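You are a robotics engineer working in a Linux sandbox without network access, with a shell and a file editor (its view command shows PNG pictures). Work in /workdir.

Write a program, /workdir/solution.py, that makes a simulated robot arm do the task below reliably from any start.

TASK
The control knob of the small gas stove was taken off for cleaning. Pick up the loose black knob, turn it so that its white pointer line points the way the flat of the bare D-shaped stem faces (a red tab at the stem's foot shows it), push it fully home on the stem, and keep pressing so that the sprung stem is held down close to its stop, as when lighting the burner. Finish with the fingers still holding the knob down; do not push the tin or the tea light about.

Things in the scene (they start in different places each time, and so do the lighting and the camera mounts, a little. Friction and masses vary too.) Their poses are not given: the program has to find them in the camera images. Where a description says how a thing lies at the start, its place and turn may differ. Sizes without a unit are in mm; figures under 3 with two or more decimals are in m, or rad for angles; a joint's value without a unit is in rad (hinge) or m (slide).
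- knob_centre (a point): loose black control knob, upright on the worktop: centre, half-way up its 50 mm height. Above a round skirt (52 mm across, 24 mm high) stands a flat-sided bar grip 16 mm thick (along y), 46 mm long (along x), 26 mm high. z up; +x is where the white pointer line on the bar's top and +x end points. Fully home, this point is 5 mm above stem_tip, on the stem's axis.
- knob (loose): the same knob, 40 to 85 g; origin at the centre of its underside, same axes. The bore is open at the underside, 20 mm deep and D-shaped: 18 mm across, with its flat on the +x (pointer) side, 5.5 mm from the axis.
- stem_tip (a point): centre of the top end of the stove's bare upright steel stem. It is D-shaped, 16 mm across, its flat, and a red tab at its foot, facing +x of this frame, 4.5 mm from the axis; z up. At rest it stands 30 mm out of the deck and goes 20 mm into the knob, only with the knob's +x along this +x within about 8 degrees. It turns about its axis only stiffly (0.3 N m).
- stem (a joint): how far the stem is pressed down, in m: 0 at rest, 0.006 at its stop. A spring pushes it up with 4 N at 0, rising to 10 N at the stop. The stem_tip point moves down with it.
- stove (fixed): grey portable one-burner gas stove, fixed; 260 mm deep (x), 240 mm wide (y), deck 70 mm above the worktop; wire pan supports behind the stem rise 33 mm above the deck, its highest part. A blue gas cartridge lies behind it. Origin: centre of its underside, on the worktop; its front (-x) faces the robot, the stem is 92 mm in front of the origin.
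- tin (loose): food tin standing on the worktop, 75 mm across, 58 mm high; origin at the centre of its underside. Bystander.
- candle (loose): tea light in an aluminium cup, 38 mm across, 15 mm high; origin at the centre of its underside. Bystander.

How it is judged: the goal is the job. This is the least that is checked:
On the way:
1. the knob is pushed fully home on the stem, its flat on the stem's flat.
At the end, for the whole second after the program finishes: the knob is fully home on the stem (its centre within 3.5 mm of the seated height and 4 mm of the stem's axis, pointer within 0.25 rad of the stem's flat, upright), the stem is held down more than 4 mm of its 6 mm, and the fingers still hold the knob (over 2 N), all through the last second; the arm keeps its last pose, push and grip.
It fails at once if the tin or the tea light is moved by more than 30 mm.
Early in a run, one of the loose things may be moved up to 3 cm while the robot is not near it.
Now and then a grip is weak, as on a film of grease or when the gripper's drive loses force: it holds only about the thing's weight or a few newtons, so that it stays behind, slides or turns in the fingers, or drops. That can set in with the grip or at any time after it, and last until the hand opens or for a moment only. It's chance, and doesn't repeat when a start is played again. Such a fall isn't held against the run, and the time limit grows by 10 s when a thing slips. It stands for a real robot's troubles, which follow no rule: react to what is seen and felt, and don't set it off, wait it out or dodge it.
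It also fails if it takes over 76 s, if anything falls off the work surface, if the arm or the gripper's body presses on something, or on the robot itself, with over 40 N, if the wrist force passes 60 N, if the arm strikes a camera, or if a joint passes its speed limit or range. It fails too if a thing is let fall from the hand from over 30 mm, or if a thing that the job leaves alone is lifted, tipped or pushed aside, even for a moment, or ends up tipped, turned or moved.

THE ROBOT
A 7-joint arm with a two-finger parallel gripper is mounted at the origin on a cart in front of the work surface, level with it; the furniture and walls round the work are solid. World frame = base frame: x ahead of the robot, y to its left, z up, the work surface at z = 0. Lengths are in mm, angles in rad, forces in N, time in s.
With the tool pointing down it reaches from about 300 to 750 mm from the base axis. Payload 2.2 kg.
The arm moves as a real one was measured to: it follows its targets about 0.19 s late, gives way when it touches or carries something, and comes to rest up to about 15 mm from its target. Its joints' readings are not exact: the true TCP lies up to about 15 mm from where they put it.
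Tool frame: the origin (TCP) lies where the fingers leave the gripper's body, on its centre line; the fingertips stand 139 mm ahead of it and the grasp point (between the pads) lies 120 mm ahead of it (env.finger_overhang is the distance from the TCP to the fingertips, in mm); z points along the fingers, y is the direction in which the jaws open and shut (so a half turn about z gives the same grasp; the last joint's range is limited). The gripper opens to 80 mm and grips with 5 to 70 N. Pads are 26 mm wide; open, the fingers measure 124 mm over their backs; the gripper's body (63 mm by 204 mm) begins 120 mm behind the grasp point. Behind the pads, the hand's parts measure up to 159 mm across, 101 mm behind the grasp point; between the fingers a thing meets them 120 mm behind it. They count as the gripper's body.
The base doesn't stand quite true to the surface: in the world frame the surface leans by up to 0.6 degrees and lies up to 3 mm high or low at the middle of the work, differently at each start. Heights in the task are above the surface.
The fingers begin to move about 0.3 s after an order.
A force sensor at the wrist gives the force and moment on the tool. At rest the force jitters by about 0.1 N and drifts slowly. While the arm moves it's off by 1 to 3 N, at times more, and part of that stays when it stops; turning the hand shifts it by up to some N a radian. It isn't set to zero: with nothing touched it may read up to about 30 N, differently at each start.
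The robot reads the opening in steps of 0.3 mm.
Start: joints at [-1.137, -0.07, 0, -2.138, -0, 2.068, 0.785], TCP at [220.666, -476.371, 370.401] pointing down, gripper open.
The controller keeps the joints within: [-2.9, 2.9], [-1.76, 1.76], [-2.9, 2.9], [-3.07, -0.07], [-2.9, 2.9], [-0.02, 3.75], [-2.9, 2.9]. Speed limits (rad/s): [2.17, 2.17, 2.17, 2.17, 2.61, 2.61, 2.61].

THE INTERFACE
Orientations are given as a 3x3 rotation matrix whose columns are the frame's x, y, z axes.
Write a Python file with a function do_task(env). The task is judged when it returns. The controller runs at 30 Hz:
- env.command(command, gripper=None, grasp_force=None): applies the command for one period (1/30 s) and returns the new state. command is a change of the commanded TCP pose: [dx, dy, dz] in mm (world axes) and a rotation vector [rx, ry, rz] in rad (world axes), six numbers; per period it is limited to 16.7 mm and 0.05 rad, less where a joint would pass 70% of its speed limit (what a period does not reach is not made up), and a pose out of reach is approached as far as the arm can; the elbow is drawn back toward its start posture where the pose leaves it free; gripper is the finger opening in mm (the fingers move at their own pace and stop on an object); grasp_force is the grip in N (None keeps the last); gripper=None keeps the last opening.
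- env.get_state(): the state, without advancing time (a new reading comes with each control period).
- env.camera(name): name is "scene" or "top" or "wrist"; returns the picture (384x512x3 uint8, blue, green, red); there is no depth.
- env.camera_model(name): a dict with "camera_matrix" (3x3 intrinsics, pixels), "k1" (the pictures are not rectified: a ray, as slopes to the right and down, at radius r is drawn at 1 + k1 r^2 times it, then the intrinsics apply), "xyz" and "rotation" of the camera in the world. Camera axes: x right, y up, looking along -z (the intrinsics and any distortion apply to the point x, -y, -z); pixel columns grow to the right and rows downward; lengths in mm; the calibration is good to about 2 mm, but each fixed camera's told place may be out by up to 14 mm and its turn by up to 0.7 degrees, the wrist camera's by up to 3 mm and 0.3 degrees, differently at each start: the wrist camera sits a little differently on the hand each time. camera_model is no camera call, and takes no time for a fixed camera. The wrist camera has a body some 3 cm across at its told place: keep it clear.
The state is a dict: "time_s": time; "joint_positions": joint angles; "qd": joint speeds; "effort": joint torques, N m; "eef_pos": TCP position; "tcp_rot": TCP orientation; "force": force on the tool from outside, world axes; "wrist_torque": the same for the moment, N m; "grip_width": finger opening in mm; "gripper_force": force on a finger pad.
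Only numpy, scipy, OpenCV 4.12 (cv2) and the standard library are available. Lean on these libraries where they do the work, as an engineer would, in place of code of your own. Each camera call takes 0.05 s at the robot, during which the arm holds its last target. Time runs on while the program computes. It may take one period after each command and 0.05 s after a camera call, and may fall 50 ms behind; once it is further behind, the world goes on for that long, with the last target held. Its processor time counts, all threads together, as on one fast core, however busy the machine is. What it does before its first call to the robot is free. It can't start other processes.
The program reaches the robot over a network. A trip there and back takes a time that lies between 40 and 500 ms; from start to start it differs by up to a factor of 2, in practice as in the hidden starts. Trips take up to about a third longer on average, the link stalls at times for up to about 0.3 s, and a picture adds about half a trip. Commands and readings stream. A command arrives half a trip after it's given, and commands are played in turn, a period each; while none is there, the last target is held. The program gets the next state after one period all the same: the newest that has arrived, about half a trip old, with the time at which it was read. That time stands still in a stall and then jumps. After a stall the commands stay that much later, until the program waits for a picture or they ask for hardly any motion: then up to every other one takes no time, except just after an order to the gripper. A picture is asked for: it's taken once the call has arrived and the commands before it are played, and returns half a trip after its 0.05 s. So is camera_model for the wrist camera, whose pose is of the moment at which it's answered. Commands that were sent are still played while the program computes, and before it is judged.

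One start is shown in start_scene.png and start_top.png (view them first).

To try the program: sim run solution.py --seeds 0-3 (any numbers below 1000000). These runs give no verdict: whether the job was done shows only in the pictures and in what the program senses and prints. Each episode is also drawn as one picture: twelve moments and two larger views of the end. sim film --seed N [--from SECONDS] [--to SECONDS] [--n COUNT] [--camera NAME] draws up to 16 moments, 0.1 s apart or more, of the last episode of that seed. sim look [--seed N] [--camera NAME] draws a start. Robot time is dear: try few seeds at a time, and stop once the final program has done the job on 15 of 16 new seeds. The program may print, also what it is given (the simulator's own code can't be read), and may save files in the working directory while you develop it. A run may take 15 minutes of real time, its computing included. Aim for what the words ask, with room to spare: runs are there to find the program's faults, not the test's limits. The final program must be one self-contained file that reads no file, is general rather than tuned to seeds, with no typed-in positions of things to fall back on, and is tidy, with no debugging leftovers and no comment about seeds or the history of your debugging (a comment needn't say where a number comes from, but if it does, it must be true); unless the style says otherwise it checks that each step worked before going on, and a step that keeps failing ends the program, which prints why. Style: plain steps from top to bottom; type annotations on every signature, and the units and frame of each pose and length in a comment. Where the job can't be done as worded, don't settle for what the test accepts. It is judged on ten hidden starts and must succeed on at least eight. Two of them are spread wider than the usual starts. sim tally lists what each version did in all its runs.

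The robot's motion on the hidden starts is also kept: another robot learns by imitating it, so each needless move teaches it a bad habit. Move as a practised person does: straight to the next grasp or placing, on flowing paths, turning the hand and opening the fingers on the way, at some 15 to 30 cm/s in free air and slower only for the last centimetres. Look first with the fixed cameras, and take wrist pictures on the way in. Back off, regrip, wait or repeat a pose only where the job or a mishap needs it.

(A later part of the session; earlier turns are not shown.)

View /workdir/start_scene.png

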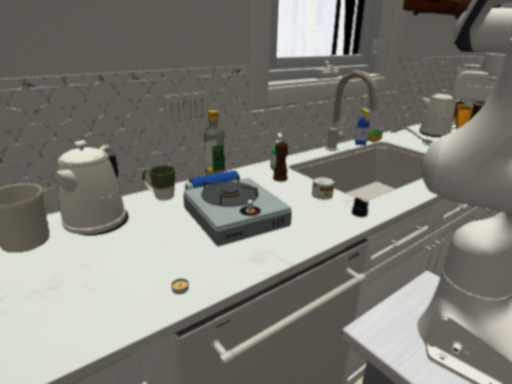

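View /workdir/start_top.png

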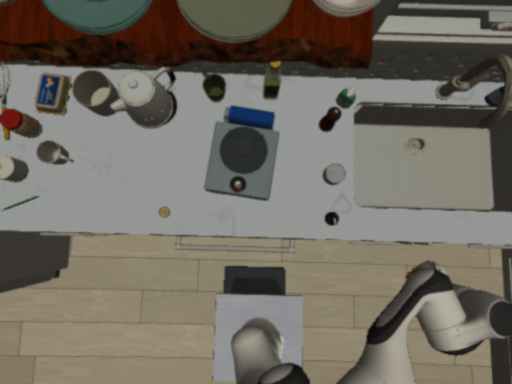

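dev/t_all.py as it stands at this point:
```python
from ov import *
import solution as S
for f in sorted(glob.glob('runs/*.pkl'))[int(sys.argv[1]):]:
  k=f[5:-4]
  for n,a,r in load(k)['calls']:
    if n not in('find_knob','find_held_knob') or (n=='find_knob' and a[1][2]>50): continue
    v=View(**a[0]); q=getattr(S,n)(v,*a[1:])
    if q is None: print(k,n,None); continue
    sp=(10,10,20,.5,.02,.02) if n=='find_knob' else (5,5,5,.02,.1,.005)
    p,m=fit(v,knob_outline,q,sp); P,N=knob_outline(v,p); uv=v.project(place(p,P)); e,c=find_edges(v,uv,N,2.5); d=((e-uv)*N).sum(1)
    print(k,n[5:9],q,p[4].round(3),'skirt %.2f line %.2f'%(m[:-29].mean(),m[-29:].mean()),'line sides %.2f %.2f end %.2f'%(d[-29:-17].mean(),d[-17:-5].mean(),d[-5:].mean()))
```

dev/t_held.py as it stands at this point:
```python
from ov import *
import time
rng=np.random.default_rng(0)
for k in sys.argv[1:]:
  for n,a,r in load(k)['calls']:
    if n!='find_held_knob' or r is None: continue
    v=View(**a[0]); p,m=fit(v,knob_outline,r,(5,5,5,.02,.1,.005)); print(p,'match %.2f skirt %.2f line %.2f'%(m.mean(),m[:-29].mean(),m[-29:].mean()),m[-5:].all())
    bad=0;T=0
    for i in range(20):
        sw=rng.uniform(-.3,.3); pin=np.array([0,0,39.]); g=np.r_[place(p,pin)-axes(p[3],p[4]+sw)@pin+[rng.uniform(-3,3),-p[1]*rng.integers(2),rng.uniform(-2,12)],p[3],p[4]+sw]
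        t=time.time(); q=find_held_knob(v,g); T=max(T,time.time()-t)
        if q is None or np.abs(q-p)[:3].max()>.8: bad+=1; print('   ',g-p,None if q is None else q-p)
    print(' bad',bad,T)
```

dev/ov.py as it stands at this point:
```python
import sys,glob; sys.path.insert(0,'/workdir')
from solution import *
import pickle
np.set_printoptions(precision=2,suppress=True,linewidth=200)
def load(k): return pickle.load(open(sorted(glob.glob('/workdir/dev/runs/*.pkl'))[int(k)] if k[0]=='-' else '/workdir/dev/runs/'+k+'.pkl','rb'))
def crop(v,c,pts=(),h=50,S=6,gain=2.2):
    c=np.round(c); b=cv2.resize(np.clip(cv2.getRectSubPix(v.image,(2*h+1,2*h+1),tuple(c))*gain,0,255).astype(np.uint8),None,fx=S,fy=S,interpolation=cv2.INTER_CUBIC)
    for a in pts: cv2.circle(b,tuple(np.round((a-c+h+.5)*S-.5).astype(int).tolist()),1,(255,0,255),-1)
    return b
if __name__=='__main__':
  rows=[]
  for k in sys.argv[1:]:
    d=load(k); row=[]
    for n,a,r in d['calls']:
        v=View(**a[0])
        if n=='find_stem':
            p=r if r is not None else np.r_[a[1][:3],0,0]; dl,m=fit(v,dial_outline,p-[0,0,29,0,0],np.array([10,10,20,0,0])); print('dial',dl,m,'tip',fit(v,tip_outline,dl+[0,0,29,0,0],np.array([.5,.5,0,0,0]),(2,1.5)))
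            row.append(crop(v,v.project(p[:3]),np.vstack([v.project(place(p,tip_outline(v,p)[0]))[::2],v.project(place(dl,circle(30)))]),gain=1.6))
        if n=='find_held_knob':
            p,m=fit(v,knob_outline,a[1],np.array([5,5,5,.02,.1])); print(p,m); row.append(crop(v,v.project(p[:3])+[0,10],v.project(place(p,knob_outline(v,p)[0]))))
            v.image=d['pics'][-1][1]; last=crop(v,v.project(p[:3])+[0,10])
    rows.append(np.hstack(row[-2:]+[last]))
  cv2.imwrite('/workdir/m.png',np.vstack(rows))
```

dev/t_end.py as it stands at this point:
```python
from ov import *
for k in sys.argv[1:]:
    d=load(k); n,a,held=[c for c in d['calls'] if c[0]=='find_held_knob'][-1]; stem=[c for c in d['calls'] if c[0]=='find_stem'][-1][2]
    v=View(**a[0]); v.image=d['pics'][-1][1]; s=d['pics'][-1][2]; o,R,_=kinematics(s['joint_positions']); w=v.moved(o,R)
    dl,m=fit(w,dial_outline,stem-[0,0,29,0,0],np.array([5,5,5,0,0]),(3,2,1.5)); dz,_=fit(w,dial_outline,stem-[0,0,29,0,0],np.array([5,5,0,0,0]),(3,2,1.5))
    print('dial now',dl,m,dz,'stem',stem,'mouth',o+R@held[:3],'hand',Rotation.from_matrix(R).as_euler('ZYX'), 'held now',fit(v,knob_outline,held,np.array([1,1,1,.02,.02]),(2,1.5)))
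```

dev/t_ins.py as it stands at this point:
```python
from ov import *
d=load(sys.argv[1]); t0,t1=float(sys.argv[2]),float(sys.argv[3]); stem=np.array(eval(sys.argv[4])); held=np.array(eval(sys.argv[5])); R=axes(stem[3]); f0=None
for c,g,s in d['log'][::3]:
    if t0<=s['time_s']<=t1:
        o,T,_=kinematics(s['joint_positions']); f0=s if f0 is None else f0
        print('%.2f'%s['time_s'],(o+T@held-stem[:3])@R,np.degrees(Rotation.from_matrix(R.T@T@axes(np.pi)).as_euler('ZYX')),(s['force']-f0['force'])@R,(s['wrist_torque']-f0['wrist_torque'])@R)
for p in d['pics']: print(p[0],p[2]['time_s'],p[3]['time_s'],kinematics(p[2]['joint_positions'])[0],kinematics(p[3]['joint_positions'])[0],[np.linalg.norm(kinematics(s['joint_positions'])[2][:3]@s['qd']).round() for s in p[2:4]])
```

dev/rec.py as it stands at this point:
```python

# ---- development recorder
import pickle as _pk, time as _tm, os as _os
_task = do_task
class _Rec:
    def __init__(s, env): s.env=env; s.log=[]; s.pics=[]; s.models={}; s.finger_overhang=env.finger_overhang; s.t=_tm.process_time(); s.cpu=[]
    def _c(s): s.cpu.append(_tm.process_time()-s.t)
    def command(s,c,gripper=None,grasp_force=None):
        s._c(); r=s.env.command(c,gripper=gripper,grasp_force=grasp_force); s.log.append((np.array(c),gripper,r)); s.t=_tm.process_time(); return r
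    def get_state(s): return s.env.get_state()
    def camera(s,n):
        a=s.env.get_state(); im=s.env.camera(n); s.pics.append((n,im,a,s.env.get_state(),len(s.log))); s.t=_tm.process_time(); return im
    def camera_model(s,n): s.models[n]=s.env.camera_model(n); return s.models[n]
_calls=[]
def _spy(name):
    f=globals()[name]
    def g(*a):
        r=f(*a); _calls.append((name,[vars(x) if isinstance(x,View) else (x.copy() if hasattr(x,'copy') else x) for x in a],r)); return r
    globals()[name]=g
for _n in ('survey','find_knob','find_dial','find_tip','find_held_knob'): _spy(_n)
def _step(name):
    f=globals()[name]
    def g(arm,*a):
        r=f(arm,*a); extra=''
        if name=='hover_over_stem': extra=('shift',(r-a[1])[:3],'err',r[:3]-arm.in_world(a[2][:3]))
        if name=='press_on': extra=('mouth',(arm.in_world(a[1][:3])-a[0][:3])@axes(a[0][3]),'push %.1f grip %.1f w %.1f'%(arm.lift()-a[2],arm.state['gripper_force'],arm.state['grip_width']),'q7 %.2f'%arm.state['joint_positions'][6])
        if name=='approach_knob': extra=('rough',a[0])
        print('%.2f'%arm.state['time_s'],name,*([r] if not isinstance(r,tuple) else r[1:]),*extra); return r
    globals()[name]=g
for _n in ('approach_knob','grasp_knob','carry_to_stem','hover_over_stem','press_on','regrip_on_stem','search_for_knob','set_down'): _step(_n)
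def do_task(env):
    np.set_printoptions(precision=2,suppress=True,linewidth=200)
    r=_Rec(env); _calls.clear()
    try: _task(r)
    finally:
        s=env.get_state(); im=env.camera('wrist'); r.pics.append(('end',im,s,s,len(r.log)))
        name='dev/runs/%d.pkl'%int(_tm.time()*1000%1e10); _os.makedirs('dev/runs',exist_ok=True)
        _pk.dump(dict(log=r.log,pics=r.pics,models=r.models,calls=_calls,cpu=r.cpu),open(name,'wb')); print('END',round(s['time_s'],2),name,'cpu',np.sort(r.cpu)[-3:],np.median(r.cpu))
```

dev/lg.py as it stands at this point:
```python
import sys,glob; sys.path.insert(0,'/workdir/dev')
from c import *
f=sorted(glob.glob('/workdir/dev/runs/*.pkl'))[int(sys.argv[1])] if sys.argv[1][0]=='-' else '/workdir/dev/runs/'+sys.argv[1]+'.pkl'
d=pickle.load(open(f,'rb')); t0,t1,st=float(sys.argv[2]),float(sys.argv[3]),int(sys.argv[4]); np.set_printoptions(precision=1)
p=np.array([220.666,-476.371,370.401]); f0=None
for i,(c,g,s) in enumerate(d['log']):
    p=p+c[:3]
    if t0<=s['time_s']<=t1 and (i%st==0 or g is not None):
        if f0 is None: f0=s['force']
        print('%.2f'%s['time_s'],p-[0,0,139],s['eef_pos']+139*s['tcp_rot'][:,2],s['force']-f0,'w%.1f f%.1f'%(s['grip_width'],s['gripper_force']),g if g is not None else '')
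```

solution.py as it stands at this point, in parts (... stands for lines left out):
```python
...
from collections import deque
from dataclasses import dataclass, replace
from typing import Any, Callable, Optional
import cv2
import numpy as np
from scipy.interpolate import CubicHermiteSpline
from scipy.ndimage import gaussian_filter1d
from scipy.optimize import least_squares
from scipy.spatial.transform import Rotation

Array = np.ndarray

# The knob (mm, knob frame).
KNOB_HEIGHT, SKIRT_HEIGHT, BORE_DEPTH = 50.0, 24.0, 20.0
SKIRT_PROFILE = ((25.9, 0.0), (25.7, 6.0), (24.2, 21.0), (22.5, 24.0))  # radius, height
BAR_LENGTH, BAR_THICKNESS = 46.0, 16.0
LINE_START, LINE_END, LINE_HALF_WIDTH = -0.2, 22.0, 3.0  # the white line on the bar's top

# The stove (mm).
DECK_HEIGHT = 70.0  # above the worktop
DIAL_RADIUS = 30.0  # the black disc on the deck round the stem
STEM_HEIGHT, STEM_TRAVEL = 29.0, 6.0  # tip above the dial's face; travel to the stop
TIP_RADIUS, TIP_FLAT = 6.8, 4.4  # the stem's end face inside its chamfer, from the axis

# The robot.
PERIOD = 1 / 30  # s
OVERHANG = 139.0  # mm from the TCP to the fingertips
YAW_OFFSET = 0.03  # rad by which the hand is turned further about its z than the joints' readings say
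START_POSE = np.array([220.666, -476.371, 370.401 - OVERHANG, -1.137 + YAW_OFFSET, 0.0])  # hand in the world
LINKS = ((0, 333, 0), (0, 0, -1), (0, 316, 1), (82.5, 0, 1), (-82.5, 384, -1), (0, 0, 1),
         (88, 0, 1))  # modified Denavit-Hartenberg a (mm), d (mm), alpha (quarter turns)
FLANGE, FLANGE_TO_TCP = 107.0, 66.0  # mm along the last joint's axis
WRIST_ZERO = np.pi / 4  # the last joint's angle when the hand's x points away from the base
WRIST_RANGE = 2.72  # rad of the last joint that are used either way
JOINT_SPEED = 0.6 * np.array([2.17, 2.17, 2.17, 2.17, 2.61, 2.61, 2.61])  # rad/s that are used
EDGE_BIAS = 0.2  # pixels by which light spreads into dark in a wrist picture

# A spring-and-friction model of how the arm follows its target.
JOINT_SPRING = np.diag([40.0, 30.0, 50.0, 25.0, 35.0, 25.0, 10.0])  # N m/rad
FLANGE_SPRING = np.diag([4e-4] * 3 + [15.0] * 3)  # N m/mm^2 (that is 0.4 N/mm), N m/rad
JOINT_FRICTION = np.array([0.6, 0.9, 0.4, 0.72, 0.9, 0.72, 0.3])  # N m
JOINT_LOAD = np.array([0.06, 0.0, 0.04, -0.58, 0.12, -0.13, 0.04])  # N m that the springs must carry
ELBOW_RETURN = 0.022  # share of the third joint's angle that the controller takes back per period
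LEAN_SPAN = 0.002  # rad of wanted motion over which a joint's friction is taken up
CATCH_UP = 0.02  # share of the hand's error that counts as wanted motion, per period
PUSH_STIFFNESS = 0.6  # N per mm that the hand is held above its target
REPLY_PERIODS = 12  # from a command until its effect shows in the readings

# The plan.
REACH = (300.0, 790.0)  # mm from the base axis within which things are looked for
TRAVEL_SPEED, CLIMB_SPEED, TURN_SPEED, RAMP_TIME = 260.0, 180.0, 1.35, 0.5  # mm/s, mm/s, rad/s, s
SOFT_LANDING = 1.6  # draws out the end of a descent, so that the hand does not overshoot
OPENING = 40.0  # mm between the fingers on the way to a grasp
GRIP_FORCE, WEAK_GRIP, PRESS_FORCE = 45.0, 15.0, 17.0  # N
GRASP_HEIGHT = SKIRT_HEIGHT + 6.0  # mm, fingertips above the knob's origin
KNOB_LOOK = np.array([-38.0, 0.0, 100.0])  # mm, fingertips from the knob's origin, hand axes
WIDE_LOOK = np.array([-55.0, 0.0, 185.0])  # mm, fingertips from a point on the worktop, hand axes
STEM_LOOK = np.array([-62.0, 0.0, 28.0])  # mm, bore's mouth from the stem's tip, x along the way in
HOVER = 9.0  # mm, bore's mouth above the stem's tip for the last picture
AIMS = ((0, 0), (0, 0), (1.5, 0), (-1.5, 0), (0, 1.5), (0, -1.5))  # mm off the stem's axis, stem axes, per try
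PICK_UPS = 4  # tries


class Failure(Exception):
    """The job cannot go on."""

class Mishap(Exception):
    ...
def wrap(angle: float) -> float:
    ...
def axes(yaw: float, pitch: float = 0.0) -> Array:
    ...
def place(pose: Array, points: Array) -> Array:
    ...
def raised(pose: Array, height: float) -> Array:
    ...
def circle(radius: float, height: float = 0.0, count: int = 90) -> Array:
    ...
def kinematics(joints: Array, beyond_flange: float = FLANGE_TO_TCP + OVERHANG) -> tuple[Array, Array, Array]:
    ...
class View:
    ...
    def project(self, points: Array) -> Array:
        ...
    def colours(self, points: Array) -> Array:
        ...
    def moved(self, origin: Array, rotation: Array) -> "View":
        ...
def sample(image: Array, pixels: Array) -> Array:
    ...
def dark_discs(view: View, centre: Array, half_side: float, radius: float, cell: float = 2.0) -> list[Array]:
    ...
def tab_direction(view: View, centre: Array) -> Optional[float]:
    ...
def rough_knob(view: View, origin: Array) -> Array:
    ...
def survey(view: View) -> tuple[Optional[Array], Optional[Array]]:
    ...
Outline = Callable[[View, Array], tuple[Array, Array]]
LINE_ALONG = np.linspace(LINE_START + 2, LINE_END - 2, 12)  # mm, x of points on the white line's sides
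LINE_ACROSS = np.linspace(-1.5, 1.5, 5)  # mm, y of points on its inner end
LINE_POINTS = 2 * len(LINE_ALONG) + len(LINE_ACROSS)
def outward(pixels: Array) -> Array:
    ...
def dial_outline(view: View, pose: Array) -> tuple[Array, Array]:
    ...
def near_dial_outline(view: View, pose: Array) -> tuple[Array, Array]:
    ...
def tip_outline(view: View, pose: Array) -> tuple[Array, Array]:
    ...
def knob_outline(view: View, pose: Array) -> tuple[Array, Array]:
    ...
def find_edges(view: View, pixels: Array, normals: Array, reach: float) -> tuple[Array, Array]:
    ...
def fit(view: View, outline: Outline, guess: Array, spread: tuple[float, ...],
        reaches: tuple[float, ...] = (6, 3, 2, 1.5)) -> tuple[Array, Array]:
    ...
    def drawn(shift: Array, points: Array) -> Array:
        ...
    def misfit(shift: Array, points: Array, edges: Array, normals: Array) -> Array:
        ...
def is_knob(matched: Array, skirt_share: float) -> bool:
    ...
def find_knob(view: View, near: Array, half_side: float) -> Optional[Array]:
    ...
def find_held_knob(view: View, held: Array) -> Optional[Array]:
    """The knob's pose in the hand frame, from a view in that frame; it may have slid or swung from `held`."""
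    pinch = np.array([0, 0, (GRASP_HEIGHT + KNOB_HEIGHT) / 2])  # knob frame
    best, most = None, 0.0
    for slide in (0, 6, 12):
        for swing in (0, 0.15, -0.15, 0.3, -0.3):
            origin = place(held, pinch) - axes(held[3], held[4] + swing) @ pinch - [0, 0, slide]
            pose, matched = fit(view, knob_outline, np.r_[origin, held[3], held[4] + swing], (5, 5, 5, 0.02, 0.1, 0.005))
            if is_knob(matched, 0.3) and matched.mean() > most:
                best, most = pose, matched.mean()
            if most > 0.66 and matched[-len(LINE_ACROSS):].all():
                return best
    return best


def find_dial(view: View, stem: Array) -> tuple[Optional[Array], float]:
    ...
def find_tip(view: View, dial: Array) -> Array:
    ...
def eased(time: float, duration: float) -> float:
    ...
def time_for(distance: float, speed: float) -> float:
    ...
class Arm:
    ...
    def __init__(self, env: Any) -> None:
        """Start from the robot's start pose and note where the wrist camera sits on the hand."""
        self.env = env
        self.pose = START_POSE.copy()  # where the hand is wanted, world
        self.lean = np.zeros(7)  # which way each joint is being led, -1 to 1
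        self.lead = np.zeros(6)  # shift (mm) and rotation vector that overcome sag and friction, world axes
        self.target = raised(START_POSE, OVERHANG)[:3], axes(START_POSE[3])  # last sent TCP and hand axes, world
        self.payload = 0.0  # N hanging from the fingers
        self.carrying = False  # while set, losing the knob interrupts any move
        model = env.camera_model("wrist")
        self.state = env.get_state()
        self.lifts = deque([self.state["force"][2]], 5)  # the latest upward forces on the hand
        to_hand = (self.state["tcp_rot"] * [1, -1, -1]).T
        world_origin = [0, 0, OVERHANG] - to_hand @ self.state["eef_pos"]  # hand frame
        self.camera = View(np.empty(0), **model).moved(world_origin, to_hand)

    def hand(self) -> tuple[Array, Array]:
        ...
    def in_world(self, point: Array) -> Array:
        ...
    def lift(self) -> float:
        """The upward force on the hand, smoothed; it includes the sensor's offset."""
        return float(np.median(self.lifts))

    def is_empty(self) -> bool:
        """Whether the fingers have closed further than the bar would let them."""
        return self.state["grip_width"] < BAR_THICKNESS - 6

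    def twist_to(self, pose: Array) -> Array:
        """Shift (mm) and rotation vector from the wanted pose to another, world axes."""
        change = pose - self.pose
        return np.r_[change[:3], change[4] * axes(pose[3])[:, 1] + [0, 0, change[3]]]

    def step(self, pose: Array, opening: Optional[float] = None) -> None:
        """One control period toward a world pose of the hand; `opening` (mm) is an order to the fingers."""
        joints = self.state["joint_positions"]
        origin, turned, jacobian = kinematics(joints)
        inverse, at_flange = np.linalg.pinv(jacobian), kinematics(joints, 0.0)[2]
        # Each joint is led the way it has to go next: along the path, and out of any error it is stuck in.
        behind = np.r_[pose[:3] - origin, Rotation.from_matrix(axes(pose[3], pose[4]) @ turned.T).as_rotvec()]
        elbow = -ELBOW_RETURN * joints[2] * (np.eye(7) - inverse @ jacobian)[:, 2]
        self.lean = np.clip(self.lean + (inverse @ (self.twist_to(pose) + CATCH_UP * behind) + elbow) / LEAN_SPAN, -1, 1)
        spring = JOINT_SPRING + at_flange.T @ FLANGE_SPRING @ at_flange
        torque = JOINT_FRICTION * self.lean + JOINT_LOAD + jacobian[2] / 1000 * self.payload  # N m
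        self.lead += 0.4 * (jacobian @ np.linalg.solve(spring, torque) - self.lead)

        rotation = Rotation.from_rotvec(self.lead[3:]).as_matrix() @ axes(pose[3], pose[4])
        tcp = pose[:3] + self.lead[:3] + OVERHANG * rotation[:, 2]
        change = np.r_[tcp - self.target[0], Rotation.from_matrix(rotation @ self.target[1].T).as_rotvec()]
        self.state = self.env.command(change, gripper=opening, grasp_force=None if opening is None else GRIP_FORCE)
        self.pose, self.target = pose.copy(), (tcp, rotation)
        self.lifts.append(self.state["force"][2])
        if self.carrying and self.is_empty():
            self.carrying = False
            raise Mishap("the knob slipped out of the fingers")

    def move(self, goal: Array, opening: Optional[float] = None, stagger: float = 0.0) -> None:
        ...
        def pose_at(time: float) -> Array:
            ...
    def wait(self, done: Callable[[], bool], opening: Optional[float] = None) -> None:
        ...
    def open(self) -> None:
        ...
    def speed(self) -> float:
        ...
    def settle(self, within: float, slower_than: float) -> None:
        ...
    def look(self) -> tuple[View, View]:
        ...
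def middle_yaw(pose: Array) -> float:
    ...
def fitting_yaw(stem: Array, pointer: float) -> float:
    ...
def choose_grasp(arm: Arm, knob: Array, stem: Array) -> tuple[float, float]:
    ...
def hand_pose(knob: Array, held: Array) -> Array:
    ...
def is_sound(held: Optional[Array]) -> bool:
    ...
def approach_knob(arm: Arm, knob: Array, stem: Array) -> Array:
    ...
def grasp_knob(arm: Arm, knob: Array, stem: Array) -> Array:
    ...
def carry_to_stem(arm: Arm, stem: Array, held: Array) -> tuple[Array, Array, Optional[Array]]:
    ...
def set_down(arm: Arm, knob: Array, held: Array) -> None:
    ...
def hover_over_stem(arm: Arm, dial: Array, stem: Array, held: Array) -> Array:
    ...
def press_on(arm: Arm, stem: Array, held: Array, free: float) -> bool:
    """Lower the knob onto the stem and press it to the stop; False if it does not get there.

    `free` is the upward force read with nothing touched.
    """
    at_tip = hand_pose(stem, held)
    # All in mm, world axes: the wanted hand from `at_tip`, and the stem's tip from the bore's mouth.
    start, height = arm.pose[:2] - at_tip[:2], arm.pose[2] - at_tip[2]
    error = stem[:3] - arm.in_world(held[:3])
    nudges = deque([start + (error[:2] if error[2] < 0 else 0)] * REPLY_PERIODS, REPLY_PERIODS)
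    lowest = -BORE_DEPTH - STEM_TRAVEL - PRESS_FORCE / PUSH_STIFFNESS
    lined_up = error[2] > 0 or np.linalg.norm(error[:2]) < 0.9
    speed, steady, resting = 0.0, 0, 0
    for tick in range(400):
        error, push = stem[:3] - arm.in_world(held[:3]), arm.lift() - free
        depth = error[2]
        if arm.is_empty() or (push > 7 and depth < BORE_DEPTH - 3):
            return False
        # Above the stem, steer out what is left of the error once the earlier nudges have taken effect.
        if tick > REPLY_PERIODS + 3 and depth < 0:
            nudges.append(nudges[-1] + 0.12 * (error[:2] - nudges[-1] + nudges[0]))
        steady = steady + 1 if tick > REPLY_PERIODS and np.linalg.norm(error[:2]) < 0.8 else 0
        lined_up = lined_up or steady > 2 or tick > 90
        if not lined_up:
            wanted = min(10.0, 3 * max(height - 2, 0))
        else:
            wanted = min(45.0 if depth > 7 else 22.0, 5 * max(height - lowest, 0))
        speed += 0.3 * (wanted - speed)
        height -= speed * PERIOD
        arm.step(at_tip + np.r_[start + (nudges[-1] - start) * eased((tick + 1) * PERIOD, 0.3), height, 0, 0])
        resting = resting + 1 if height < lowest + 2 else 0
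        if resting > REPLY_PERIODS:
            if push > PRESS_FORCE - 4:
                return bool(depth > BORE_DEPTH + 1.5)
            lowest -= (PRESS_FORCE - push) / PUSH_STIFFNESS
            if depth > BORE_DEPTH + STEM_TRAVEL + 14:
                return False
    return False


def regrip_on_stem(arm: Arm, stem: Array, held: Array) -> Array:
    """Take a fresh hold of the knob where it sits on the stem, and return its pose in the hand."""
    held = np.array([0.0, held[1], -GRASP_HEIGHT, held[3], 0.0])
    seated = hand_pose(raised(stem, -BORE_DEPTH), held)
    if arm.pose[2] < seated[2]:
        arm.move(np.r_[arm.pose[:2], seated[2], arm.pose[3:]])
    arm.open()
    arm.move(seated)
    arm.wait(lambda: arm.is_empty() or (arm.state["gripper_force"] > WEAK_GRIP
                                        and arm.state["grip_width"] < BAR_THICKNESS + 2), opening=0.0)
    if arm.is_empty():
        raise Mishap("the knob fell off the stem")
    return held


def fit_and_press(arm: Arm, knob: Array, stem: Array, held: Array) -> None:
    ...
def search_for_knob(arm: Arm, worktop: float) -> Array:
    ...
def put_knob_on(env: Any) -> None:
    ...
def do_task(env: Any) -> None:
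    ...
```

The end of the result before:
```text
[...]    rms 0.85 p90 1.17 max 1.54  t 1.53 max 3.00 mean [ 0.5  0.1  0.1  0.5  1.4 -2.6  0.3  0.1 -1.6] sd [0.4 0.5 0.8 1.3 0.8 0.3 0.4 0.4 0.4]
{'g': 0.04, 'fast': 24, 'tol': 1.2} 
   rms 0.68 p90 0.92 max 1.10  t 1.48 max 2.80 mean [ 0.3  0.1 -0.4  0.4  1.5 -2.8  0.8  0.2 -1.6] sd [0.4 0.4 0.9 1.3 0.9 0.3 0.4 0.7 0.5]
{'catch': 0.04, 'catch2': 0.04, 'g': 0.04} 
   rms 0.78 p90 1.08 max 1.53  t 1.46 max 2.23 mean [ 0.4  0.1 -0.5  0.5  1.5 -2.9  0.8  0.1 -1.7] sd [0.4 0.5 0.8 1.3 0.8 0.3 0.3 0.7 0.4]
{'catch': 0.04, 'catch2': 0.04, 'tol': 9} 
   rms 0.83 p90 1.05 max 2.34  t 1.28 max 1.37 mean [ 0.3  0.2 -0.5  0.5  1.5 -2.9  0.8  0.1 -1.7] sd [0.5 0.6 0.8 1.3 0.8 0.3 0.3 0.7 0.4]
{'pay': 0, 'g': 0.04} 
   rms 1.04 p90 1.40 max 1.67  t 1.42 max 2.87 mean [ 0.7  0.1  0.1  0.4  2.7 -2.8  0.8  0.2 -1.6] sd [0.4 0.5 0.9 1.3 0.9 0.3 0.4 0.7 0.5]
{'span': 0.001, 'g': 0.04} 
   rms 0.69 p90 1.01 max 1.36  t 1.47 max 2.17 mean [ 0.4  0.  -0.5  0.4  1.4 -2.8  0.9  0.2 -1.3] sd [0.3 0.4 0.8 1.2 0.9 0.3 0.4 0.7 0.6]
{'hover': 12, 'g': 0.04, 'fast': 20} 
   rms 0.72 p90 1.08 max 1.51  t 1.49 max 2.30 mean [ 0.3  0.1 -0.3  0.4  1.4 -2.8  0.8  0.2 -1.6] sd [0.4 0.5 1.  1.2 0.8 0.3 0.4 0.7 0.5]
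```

```bash
cd /workdir; python3 - <<'E'
s=open('solution.py').read()
def rep(a,b):
    global s
    assert a in s,a
    s=s.replace(a,b)
rep("[0.6, 0.9, 0.4, 0.72, 0.9, 0.72, 0.3]","[0.6, 0.98, 0.41, 0.75, 0.93, 0.75, 0.33]")
rep("LEAN_SPAN = 0.002","LEAN_SPAN = 0.0015"); rep("SOFT_LANDING = 1.6","SOFT_LANDING = 1.8"); rep("PUSH_STIFFNESS = 0.6 ","PUSH_STIFFNESS = 0.66 "); rep("45.0, 15.0, 17.0","45.0, 15.0, 16.0")
rep("        self.payload = 0.0  # N hanging from the fingers\n","")
rep("        torque = JOINT_FRICTION * self.lean + JOINT_LOAD + jacobian[2] / 1000 * self.payload  # N m\n","        torque = JOINT_FRICTION * self.lean + JOINT_LOAD + jacobian[2] / 1000 * KNOB_WEIGHT * self.has_bar()  # N m\n")
rep("BAR_LENGTH, BAR_THICKNESS = 46.0, 16.0\n","BAR_LENGTH, BAR_THICKNESS = 46.0, 16.0\n")
rep("  # the white line on the bar's top\n","  # the white line on the bar's top\nKNOB_WEIGHT = 0.6  # N, typical\n")
rep('''    def twist_to(''','''    def has_bar(self) -> bool:
        """Whether the fingers stand as they do when closed on the bar."""
        return not self.is_empty() and self.state["grip_width"] < BAR_THICKNESS + 2

    def twist_to(''')
rep('''arm.is_empty() or (arm.state["gripper_force"] > WEAK_GRIP
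                                        and arm.state["grip_width"] < BAR_THICKNESS + 2), opening=0.0)''','''arm.is_empty() or (arm.has_bar() and arm.state["gripper_force"] > WEAK_GRIP), opening=0.0)''')
rep("AIMS = ((0, 0), (0, 0), (1.5, 0), (-1.5, 0), (0, 1.5), (0, -1.5))  # mm off the stem's axis, stem axes, per try","# Where the bore is aimed in each try (mm from the stem's axis, stem axes); there is more room toward the flat.\nAIMS = ((0.4, 0.0), (1.0, 0.0), (0.5, 1.3), (0.5, -1.3), (-0.8, 0.0), (2.0, 0.0))")
a=s.index("    at_tip = hand_pose(stem, held)\n    # All");b=s.index("def regrip_on_stem")
s=s[:a]+'''    at_tip = hand_pose(stem, held)
    # All in mm, world axes, from `at_tip`: where the hand is wanted, and how low it has to be wanted to press.
    side, height, trim = arm.pose[:2] - at_tip[:2], arm.pose[2] - at_tip[2], np.zeros(2)
    lowest = -BORE_DEPTH - STEM_TRAVEL - PRESS_FORCE / PUSH_STIFFNESS
    # The depth that proves the stem to be in the bore, even if the knob slides up until the fingers meet its skirt.
    home = max(BORE_DEPTH + 1.5, STEM_TRAVEL + 5 - held[2] - SKIRT_HEIGHT)
    speed, resting, lined_up = 0.0, 0, False
    for tick in range(400):
        *error, depth = stem[:3] - arm.in_world(held[:3])  # the stem's tip from the bore's mouth
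        push = arm.lift() - free
        if arm.is_empty() or (push > 7 and depth < BORE_DEPTH - 3):
            return False
        if resting > REPLY_PERIODS:
            if push > PRESS_FORCE - 3.5 or depth > home + 20:
                return bool(home < depth <= home + 20)
            lowest -= (PRESS_FORCE - push) / PUSH_STIFFNESS
        # Sink only to just above the stem until the bore is over it.
        if tick > 1.5 * REPLY_PERIODS and depth < 0:
            trim += 0.04 * np.array(error)
        lined_up = lined_up or depth > 0 or np.hypot(*error) < 1.1 or tick > 90
        if lined_up:
            wanted = min(45.0 if depth > 7 else 20.0, 5 * max(height - lowest, 0))  # mm/s
        else:
            wanted = min(10.0, 3 * max(height - 2, 0))
        speed += 0.3 * (wanted - speed)
        side += 0.35 * (trim - side)
        height -= speed * PERIOD
        arm.step(at_tip + np.r_[side, height, 0, 0])
        resting = resting + 1 if height < lowest + 2 else 0
    return False


'''+s[b:]
open('solution.py','w').write(s)
E
cd dev; python3 t_all.py 4 | grep held | cut -c1-90
```

```text
9214446674 held [ -1.76  -0.1  -29.15   3.14   0.01] 0.015 skirt 0.68 line 1.00 line sides
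9214446674 held [ -1.56  -0.15 -28.4    3.14   0.01] 0.011 skirt 0.62 line 1.00 line sides
9214447863 held [ -0.91  -0.06 -26.38   3.14   0.  ] 0.0 skirt 0.63 line 1.00 line sides 0
9214447863 held [ -0.9   -0.04 -30.03   3.13   0.  ] 0.002 skirt 0.63 line 1.00 line sides
9214448905 held [  1.09   0.47 -25.83   3.15  -0.02] -0.02 skirt 0.64 line 1.00 line sides
9214448905 held [  1.07   0.41 -25.77   3.15  -0.02] -0.02 skirt 0.60 line 1.00 line sides
9214571317 held [ -2.09   1.09 -25.37   3.14  -0.02] -0.018 skirt 0.66 line 1.00 line side
9214571317 held [ -2.2    1.1  -26.19   3.14  -0.01] -0.01 skirt 0.64 line 1.00 line sides
9214572903 held [ -4.6   -0.2  -21.37   3.14  -0.03] -0.035 skirt 0.59 line 1.00 line side
9214572903 held [ -4.52  -0.25 -20.45   3.14  -0.04] -0.037 skirt 0.63 line 1.00 line side
9214573212 held [ -0.63   1.47 -22.81   3.14  -0.  ] -0.004 skirt 0.64 line 1.00 line side
9214573212 held [ -0.82   1.63 -23.75   3.15   0.  ] 0.004 skirt 0.65 line 1.00 line sides
9214580863 held [ -0.29   0.27 -24.88   3.14  -0.01] -0.014 skirt 0.63 line 1.00 line side
9214580863 held [ -0.35   0.2  -25.2    3.14  -0.01] -0.008 skirt 0.69 line 1.00 line side
9214580863 held [ -0.29   0.3  -24.34   3.14  -0.02] -0.017 skirt 0.66 line 1.00 line side
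9214580863 held [ -0.44   0.34 -24.88   3.14  -0.01] -0.014 skirt 0.59 line 1.00 line side
9214586584 held [ -2.29  -0.64 -23.16   3.14  -0.03] -0.031 skirt 0.58 line 1.00 line side
9214586584 held [ -2.17  -0.64 -22.06   3.14  -0.04] -0.038 skirt 0.52 line 1.00 line side
9214596169 held [ -0.86   2.36 -25.75  -0.     0.01] 0.016 skirt 0.64 line 1.00 line sides
9214596169 held [ -0.66   2.43 -27.61   0.     0.01] 0.014 skirt 0.69 line 1.00 line sides
9214596169 held [ -0.29   2.41 -26.97   0.     0.01] 0.014 skirt 0.66 line 1.00 line sides
```

```bash
cd /workdir; sed -i 's/if most > 0.66 and matched\[-len(LINE_ACROSS):\].all():/if most > 0.6 and matched[-LINE_POINTS:].all():/' solution.py; (cd dev; python3 t_held.py 9214203948 9214586584 9214596169 9214580863| cut -c1-120); python3 - <<'E'
s=open('/workdir/dev/rec.py').read()
s=s.replace("        r=f(arm,*a); extra=''","        n0=len(arm.env.log); r=f(arm,*a); extra=''")
s=s.replace("        if name=='approach_knob'","""        if name=='press_on':
            M=np.array([(place(np.zeros(5),kinematics(x[2]['joint_positions'])[0]+kinematics(x[2]['joint_positions'])[1]@a[1][:3])-a[0][:3])@axes(a[0][3]) for x in arm.env.log[n0:]])
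            extra+=('entry',M[np.argmax(M[:,2]<-1.5)][:2])
        if name=='grasp_knob': extra=('touch %.1f'%max(x[2]['gripper_force'] for x in arm.env.log[n0:] if x[2]['grip_width']>30),)
        if name=='approach_knob'""")
open('/workdir/dev/rec.py','w').write(s)
E
cat solution.py dev/rec.py > dbg.py; sim run dbg.py --seeds 11-16 | grep -v drawn
```

```text
[ -2.52   2.55 -27.28   0.     0.01] match 0.72 skirt 0.62 line 1.00 True
 bad 0 0.056223154067993164
[ -2.23   2.58 -27.02   0.     0.01] match 0.71 skirt 0.60 line 1.00 True
 bad 0 0.10858392715454102
[ -2.28  -0.63 -23.14   3.14  -0.03] match 0.69 skirt 0.58 line 1.00 True
 bad 0 0.04204559326171875
[ -2.17  -0.64 -22.05   3.14  -0.04] match 0.65 skirt 0.52 line 1.00 True
 bad 0 0.055794477462768555
[ -0.83   2.35 -25.58  -0.     0.01] match 0.73 skirt 0.64 line 1.00 True
 bad 0 0.05869436264038086
[ -0.65   2.43 -27.57   0.     0.01] match 0.77 skirt 0.69 line 1.00 True
    [-8.13 -0.01 10.36  0.    0.19] [ 0.15 -0.02  1.07  0.    0.01]
 bad 1 0.13260674476623535
[ -0.28   2.41 -26.95   0.     0.01] match 0.74 skirt 0.65 line 1.00 True
 bad 0 0.11240935325622559
[ -0.33   0.26 -25.06   3.14  -0.01] match 0.72 skirt 0.62 line 1.00 True
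 bad 0 0.03739571571350098
[ -0.35   0.19 -25.2    3.14  -0.01] match 0.80 skirt 0.73 line 1.00 True
 bad 0 0.03158926963806152
[ -0.29   0.3  -24.36   3.14  -0.02] match 0.75 skirt 0.66 line 1.00 True
 bad 0 0.03357887268066406
[ -0.42   0.33 -24.74   3.14  -0.01] match 0.70 skirt 0.59 line 1.00 True
    [5.21 0.01 6.38 0.   0.17] [-0.76  0.01 -1.49  0.   -0.15]
    [-7.15 -0.01  9.1   0.   -0.15] [ 0.08 -0.01  0.97 -0.   -0.01]
    [ 5.87 -0.32  9.18  0.    0.21] [-0.73  0.02 -1.32  0.01 -0.16]
 bad 3 0.05670881271362305
seed 11: ran (18.0 s)
  peaks (forces smoothed over 0.04 s; joint_speed as a share of its limit): {'wrist_N': 24.35, 'joint_speed': 0.59}
  printed:
    4.81 approach_knob [426.2  275.85   1.07   1.4    0.  ] rough [407.   249.     0.     1.48   0.  ]
    7.30 grasp_knob [  0.15  -0.88 -26.85  -0.     0.02] touch 0.0
    10.12 carry_to_stem [551.8   43.87 103.46   2.52   0.  ] [  0.19  -0.89 -27.55  -0.     0.01]
    11.80 hover_over_stem [550.4   44.13 103.3    2.52   0.  ] shift [-1.41  0.25 -0.16] err [-1.64  2.48 -8.68]
    16.04 press_on True mouth [ -1.77  -2.14 -26.3 ] push 22.1 grip 45.0 w 13.9 q7 -1.64 entry [ 0.31 -0.8 ]
    Done: the knob is home on the stem and held down.
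    END 16.04 dev/runs/9214934649.pkl cpu [0.02 0.02 0.04] 0.0
seed 12: ran (15.39 s, 0.05 s of it while the program computed)
  peaks (forces smoothed over 0.04 s; joint_speed as a share of its limit): {'wrist_N': 14.17, 'joint_speed': 0.44}
  printed:
    3.38 approach_knob [ 528.68 -151.97   10.44    0.85    0.  ] rough [ 518.  -135.     0.     0.7    0. ]
    5.58 grasp_knob [ -3.48   0.48 -25.66  -0.01   0.03] touch 0.0
    8.74 carry_to_stem [569.19  61.42 110.03   2.81   0.  ] [ -3.26   0.76 -25.71  -0.     0.03]
    10.43 hover_over_stem [568.98  62.19 109.87   2.81   0.  ] shift [-0.21  0.77 -0.16] err [-0.21 -0.01 -8.3 ]
    13.61 press_on True mouth [ -5.36  -0.91 -31.08] push 13.9 grip 22.1 w 14.9 q7 -1.88 entry [ 0.43 -0.48]
    Done: the knob is home on the stem and held down.
    END 13.61 dev/runs/9214940038.pkl cpu [0.02 0.03 0.05] 0.0
seed 13: ran (25.2 s, 0.05 s of it while the program computed)
  peaks (forces smoothed over 0.04 s; joint_speed as a share of its limit): {'wrist_N': 25.05, 'joint_speed': 0.48}
  printed:
    3.51 approach_knob [ 578.41 -269.93    9.8     5.22    0.  ] rough [ 596.   -228.      0.      5.24    0.  ]
    5.83 grasp_knob [  0.36  -1.19 -29.19   0.    -0.01] touch 0.0
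    10.38 carry_to_stem [535.22  32.63 108.91   2.52   0.  ] [  0.51  -1.   -29.41   0.    -0.01]
    12.11 hover_over_stem [535.51  34.73 108.79   2.52   0.  ] shift [ 0.3   2.11 -0.12] err [ 1.88  3.6  -9.64]
    14.81 press_on False mouth [-1.5  -1.49 -6.13] push 7.1 grip 45.0 w 13.6 q7 -1.62 entry [-0.53 -1.11]
    The knob did not go home on the stem; lifting it to look again.
    17.74 carry_to_stem [535.86  29.42 109.22   2.52   0.  ] [  0.5   -0.99 -29.37   0.    -0.01]
    19.46 hover_over_stem [535.8   33.35 108.66   2.52   0.  ] shift [-0.06  3.93 -0.57] err [ 0.09  2.33 -6.99]
    23.32 press_on True mouth [ -1.62  -1.65 -25.82] push 21.2 grip 45.0 w 13.6 q7 -1.62 entry [ 0.12 -0.11]
    Done: the knob is home on the stem and held down.
    END 23.32 dev/runs/9214939897.pkl cpu [0.02 0.02 0.05] 0.0
seed 14: ran (14.7 s, 0.06 s of it while the program computed)
  peaks (forces smoothed over 0.04 s; joint_speed as a share of its limit): {'wrist_N': 20.34, 'joint_speed': 0.52}
  printed:
    3.49 approach_knob [ 658.18 -155.97    9.89    4.46    0.  ] rough [ 629.   -129.      0.      4.45    0.  ]
    5.60 grasp_knob [ -0.99  -0.33 -27.4    3.14  -0.03] touch 0.0
    8.04 carry_to_stem [501.6   50.16 107.11  -2.83   0.  ] [ -1.09  -0.46 -27.36   3.14  -0.03]
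    9.62 hover_over_stem [501.85  51.74 107.1   -2.83   0.  ] shift [ 0.25  1.59 -0.  ] err [-0.55  2.76 -7.73]
    12.99 press_on True mouth [ -1.06   0.38 -25.17] push 18.9 grip 45.0 w 13.9 q7 0.61 entry [-0.05  0.17]
    Done: the knob is home on the stem and held down.
    END 12.99 dev/runs/9214932458.pkl cpu [0.02 0.03 0.05] 0.0
seed 15: ran (17.1 s, 0.61 s of it while the program computed)
  peaks (forces smoothed over 0.04 s; joint_speed as a share of its limit): {'wrist_N': 17.28, 'joint_speed': 0.29}
  printed:
    3.58 approach_knob [ 635.96 -249.87    6.4     2.8     0.  ] rough [ 629.   -240.      0.      2.88    0.  ]
    5.93 grasp_knob [ -0.38   3.26 -28.13   3.15   0.  ] touch 0.0
    10.10 carry_to_stem [537.67 149.78 108.66   3.02   0.  ] [ -0.42   3.3  -28.44   3.15   0.  ]
    12.23 hover_over_stem [537.62 150.98 108.31   3.02   0.  ] shift [-0.05  1.2  -0.35] err [-1.18  2.74 -8.01]
    15.22 press_on True mouth [ -0.45  -0.21 -25.67] push 15.7 grip 45.0 w 13.6 q7 1.23 entry [0.11 0.37]
    Done: the knob is home on the stem and held down.
    END 15.22 dev/runs/9214946163.pkl cpu [0.03 0.25 0.27] 0.0
seed 16: ran (14.86 s, 0.06 s of it while the program computed)
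  peaks (forces smoothed over 0.04 s; joint_speed as a share of its limit): {'wrist_N': 20.13, 'joint_speed': 0.61}
  printed:
    2.80 approach_knob [ 453.63 -319.65   13.51    1.      0.  ] rough [ 440.   -309.      0.      0.87    0.  ]
    4.87 grasp_knob [  2.32   1.37 -27.98   3.15   0.  ] touch 0.0
    7.94 carry_to_stem [479.9   73.3  110.72  -3.09   0.  ] [  2.14   1.44 -28.56   3.15   0.  ]
    9.63 hover_over_stem [479.63  74.83 110.67  -3.09   0.  ] shift [-0.26  1.52 -0.04] err [-2.    2.66 -7.68]
    13.10 press_on True mouth [ -0.9   -0.25 -25.39] push 17.8 grip 45.0 w 13.9 q7 0.92 entry [-0.06  0.1 ]
    Done: the knob is home on the stem and held down.
    END 13.1 dev/runs/9214946014.pkl cpu [0.02 0.03 0.05] 0.0
6 run
```

```bash
cd /workdir/dev; cat > t_end.py <<'E'
from ov import *
import solution as S
out=[]
for f in sorted(glob.glob('runs/*.pkl'))[int(sys.argv[1]):]:
  k=f[5:-4]; d=load(k); W=[p for p in d['pics'] if p[0]=='wrist']; C=d['calls']; J=[j for j,c in enumerate(C) if c[0]=='find_tip']
  if not J: continue
  j=J[-1]; v=View(**C[j][1][0]); dial=C[j][1][1]; lean=(C[j][2]-dial)[:3]; vh=View(**C[j+1][1][0]); held=C[j+1][2]; i=[np.array_equal(p[1],v.image) for p in W].index(True)
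  E=[]
  for p in (W[i+1],d['pics'][-1]):
      o,R,_=kinematics(p[3]['joint_positions']); w=replace(vh,image=p[1]).moved(o,R); s,m=fit(w,near_dial_outline,E[0][0] if E else dial,(5,5,.5,0,0,0),(3,2,1.5) if E else (8,4,2,1.5)); E.append((s,m.mean(),o+R@held[:3],p[3]['joint_positions']))
  vv=replace(vh,image=d['pics'][-1][1]); P=circle(30); 
  print(k,'side->hover',(E[0][0]-dial)[:2],'hover->end',(E[1][0]-E[0][0])[:3],'%.2f'%E[1][1],'mouth-dial at end (stem axes)',(E[1][2]-E[1][0][:3])@axes(dial[3]),'dq',((E[1][3]-E[0][3])*1000).round()[[0,2,4]],'q3 %.2f'%E[0][3][2],'ptr %.0f'%held[3])
E
python3 t_end.py -14; python3 lg.py 9214940038 11.8 14 2; python3 t_ins.py 9214939897 11 14.6 "[535.51,34.73,108.79,2.52]" "[.51,-1,-29.41]" | cut -c1-60
```

View /workdir/pics/film_15_12.png

```text
9214448905 side->hover [-0.43  1.07] hover->end [-0.52  0.44 -0.38] 1.00 mouth-dial at end (stem axes) [-0.96  0.19  4.65] dq [101. -96.  -3.] q3 0.17 ptr 3
9214571317 side->hover [-2.71  2.52] hover->end [-0.36 -0.15  0.07] 1.00 mouth-dial at end (stem axes) [-0.85  0.46  4.14] dq [ 133. -128.   13.] q3 0.20 ptr 3
9214572903 side->hover [-1.66  0.76] hover->end [-0.37  0.69  0.05] 1.00 mouth-dial at end (stem axes) [-1.    0.36  4.51] dq [ 49. -48.  11.] q3 0.10 ptr 3
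9214573212 side->hover [1.2  1.05] hover->end [-0.44  0.08 -0.32] 1.00 mouth-dial at end (stem axes) [-0.46  0.26  2.59] dq [-6. 13.  6.] q3 -0.03 ptr 3
9214580863 side->hover [-0.21  2.97] hover->end [-0.89  0.62 -1.42] 1.00 mouth-dial at end (stem axes) [-0.8  -0.86  4.25] dq [ 7.  1. -6.] q3 0.01 ptr 3
9214586584 side->hover [-1.65  0.56] hover->end [-0.79  0.86 -0.13] 1.00 mouth-dial at end (stem axes) [-1.43 -0.09  4.56] dq [ 29. -27.   6.] q3 0.06 ptr 3
9214596169 side->hover [-1.25 -0.4 ] hover->end [-0.45  0.49 -0.16] 1.00 mouth-dial at end (stem axes) [-2.32  0.1   4.03] dq [ 92. -91. -16.] q3 0.18 ptr 0
9214932458 side->hover [1.34 1.71] hover->end [-1.59  0.43 -0.19] 1.00 mouth-dial at end (stem axes) [-0.62  0.37  3.89] dq [ 77. -70. -11.] q3 0.12 ptr 3
9214934649 side->hover [-0.8  0.3] hover->end [-0.82  0.53 -0.3 ] 1.00 mouth-dial at end (stem axes) [-1.52 -1.62  2.96] dq [-21.  29.  -4.] q3 -0.04 ptr -0
9214939897 side->hover [0.28 3.28] hover->end [-0.97  1.35 -0.6 ] 1.00 mouth-dial at end (stem axes) [-1.49 -1.43  3.46] dq [ 22. -16.  -2.] q3 0.04 ptr 0
9214940038 side->hover [-0.38  1.4 ] hover->end [-1.48  0.59 -0.11] 1.00 mouth-dial at end (stem axes) [-6.3  -0.72 -1.94] dq [ 95. -98.  10.] q3 0.17 ptr -0
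9214946014 side->hover [-0.1   1.28] hover->end [-0.36  0.64  0.08] 1.00 mouth-dial at end (stem axes) [-0.58 -0.48  3.41] dq [ 124. -115.  -22.] q3 0.19 ptr 3
9214946163 side->hover [-0.12  1.29] hover->end [-0.43  0.48 -0.15] 1.00 mouth-dial at end (stem axes) [-0.52  0.53  3.35] dq [ 88. -85.  11.] q3 0.14 ptr 3
11.81 [569.2  63.9 114. ] [566.3  64.2 126.2] [0. 0. 0.] w14.2 f21.9 
11.88 [569.2  63.8 111.3] [566.3  64.2 124.9] [ 0.2 -0.1 -0.2] w14.2 f21.9 
11.95 [569.2  63.6 108.5] [566.3  64.2 123.4] [-0.2 -0.1  0.1] w14.2 f21.9 
12.01 [569.2  63.4 105.6] [566.3  64.2 122.4] [ 0.5 -0.7  0.2] w14.2 f21.9 
12.06 [569.2  63.1 102.6] [566.3  64.2 121.5] [ 0.2 -0.5  0.5] w14.2 f21.9 
12.14 [569.3  62.8  99.6] [566.4  64.1 119.6] [ 0.2 -0.3  0.4] w14.2 f21.9 
12.21 [569.3  62.6  96.6] [566.6  64.1 118.1] [-0.9 -0.3  2.2] w14.2 f21.9 
12.27 [569.3  62.3  93.6] [566.8  64.1 117.2] [-0.6 -0.4  3.3] w14.2 f21.9 
12.34 [569.4  62.1  90.6] [567.1  64.1 115.8] [-0.1 -0.3  2.5] w14.2 f21.9 
12.41 [569.4  61.8  87.6] [567.4  64.  114. ] [-0.7 -0.   2.5] w14.6 f21.9 
12.47 [569.4  61.7  85.2] [567.7  63.9 111.8] [-0.6  0.2  4.2] w14.6 f22.3 
12.54 [569.4  61.6  83.4] [567.9  63.9 109.9] [-0.6  0.1  6.2] w14.6 f22.3 
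12.60 [569.3  61.6  82.2] [568.1  63.8 108.6] [-1.7  0.2  7.3] w14.6 f22.2 
12.68 [569.3  61.7  81.5] [568.4  63.8 107.5] [-1.6  0.2  7.7] w14.6 f22.2 
12.71 [569.3  61.8  81.2] [568.4  63.8 106.9] [-1.7  0.3  8. ] w14.6 f22.1 
12.81 [569.3  62.   81. ] [568.8  63.7 105.5] [-1.9  0.1  9.9] w14.9 f22.2 
12.88 [569.2  62.2  81. ] [569.3  63.6 105.1] [-1.8 -0.  11.6] w14.9 f22.3 
12.88 [569.2  62.5  81. ] [569.3  63.6 105.1] [-1.8 -0.  11.6] w14.9 f22.3 
13.00 [569.1  62.8  80.1] [569.7  63.5 105.1] [-1.9 -0.2 11.5] w14.9 f22.0 
13.08 [569.1  63.   78.8] [569.8  63.4 105. ] [-2.  -0.3 11.8] w14.9 f22.0 
13.14 [569.1  63.2  77.5] [569.9  63.4 105. ] [-2.2 -0.1 11.8] w14.9 f21.9 
13.19 [569.   63.4  76.4] [569.9  63.4 105. ] [-2.  -0.2 11.9] w14.9 f21.9 
13.28 [569.   63.6  75.6] [570.   63.4 105. ] [-2.1 -0.2 11.9] w14.9 f21.9 
13.32 [569.   63.8  75. ] [570.   63.3 105. ] [-2.1 -0.  11.9] w14.9 f21.9 
13.41 [569.   63.8  74.7] [570.2  63.3 104.9] [-2.1 -0.  12.8] w14.9 f22.0 
13.47 [569.   63.9  74.6] [570.5  63.2 104.8] [-2.1 -0.6 13.2] w14.9 f22.1 
13.55 [569.   63.9  74.5] [571.   63.1 104.6] [-2.2 -0.7 14. ] w14.9 f22.1 
13.61 [569.   63.9  74.5] [571.3  63.  104.5] [-1.7 -0.7 14.2] w14.9 f22.1 
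11.01 [-48.06  55.39  26.72] [-179.46   -0.13    0.13] [0. 0
11.12 [-39.63  44.16  26.19] [-179.66   -0.18    0.15] [-0.4
11.22 [-28.28  29.97  25.01] [-179.7    -0.26    0.18] [-0.8
11.32 [-18.23  18.    22.39] [-179.85   -0.35    0.26] [-0.1
11.43 [-6.61  6.74 17.26] [-179.97   -0.45    0.18] [-0.51 -
11.52 [ 0.15  1.93 13.28] [-179.98   -0.57   -0.03] [ 1.15 -
11.61 [ 3.12  0.49 10.95] [-179.99   -0.61   -0.16] [ 0.5  -
12.17 [-0.45  3.81  9.38] [179.5   -0.77  -0.16] [-0.22 -1.1
12.28 [-0.23  3.56  9.04] [179.54  -0.75  -0.17] [ 0.06 -0.9
12.38 [-0.22  3.54  8.97] [179.54  -0.75  -0.17] [-0.   -0.9
12.49 [-0.19  3.48  8.92] [179.54  -0.75  -0.17] [-0.14 -0.9
12.60 [0.04 2.92 8.5 ] [179.61  -0.76  -0.16] [ 0.18 -1.11  
12.69 [0.4  2.23 7.72] [179.68  -0.75  -0.16] [-0.04 -0.75  
12.78 [0.62 1.67 6.79] [179.74  -0.73  -0.16] [ 0.11 -1.21  
12.90 [0.58 1.32 5.57] [179.77  -0.72  -0.16] [-0.08 -0.98  
12.99 [0.38 1.25 4.66] [179.76  -0.71  -0.17] [ 0.17 -1.1   
13.07 [0.22 1.16 3.98] [179.75  -0.7   -0.16] [-0.19 -0.56  
13.18 [0.06 1.07 3.07] [179.75  -0.7   -0.17] [ 0.05 -0.59  
13.30 [-0.04  0.92  2.26] [179.76  -0.7   -0.18] [ 0.08 -0.8
13.40 [-0.05  0.78  1.81] [179.77  -0.7   -0.19] [-0.21 -0.6
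13.50 [0.2  0.37 1.53] [179.73  -0.66  -0.14] [ 0.17 -0.56  
13.51 [0.23 0.34 1.51] [179.72  -0.65  -0.13] [-0.02 -0.36  
13.51 [0.23 0.34 1.51] [179.72  -0.65  -0.13] [-0.02 -0.36  
13.79 [ 0.74 -1.15  0.62] [179.56  -0.55   0.06] [ 0.19 -0.5
13.89 [ 0.62 -1.27  0.64] [179.56  -0.57   0.08] [ 0.23 -0.5
14.00 [ 0.53 -1.31  0.6 ] [179.55  -0.59   0.09] [ 0.21 -0.7
14.10 [ 0.28 -1.47  0.39] [179.55  -0.63   0.11] [ 0.63 -0.2
14.20 [ 0.23 -1.53  0.16] [179.56  -0.67   0.13] [ 0.79 -0.3
14.30 [-0.03 -1.38 -0.85] [179.53  -0.72   0.16] [-0.3  -0.0
14.40 [-0.35 -1.14 -3.8 ] [179.49  -0.73   0.19] [ 0.61 -0.5
14.48 [-0.4  -1.2  -4.52] [179.49  -0.73   0.18] [ 0.78 -0.2
14.59 [-0.96 -1.48 -4.44] [179.48  -0.82   0.24] [ 0.12 -0.4
top 0.1167 0.4833 [ 220.91 -476.83  232.36] [ 220.93 -476.81
wrist 3.1083 3.5083 [ 573.48 -191.38  101.12] [ 578.42 -195.
wrist 5.375 5.8333 [ 579.39 -268.79   38.82] [ 579.33 -268.8
wrist 9.825 10.3833 [543.35 -45.3  165.42] [542.12 -46.8  16
wrist 11.625 12.1083 [532.2   35.37 148.93] [533.19  30.32 1
wrist 17.125 17.7417 [535.92 -30.29 167.52] [535.86 -31.22 1
wrist 18.9417 19.4583 [534.66  31.72 145.38] [535.35  30.16 
end 23.325 23.325 [536.49  33.45 112.21] [536.49  33.45 112.
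```

```text
The path /workdir/pics/film_15_12.png does not exist. Please provide a valid path.
```

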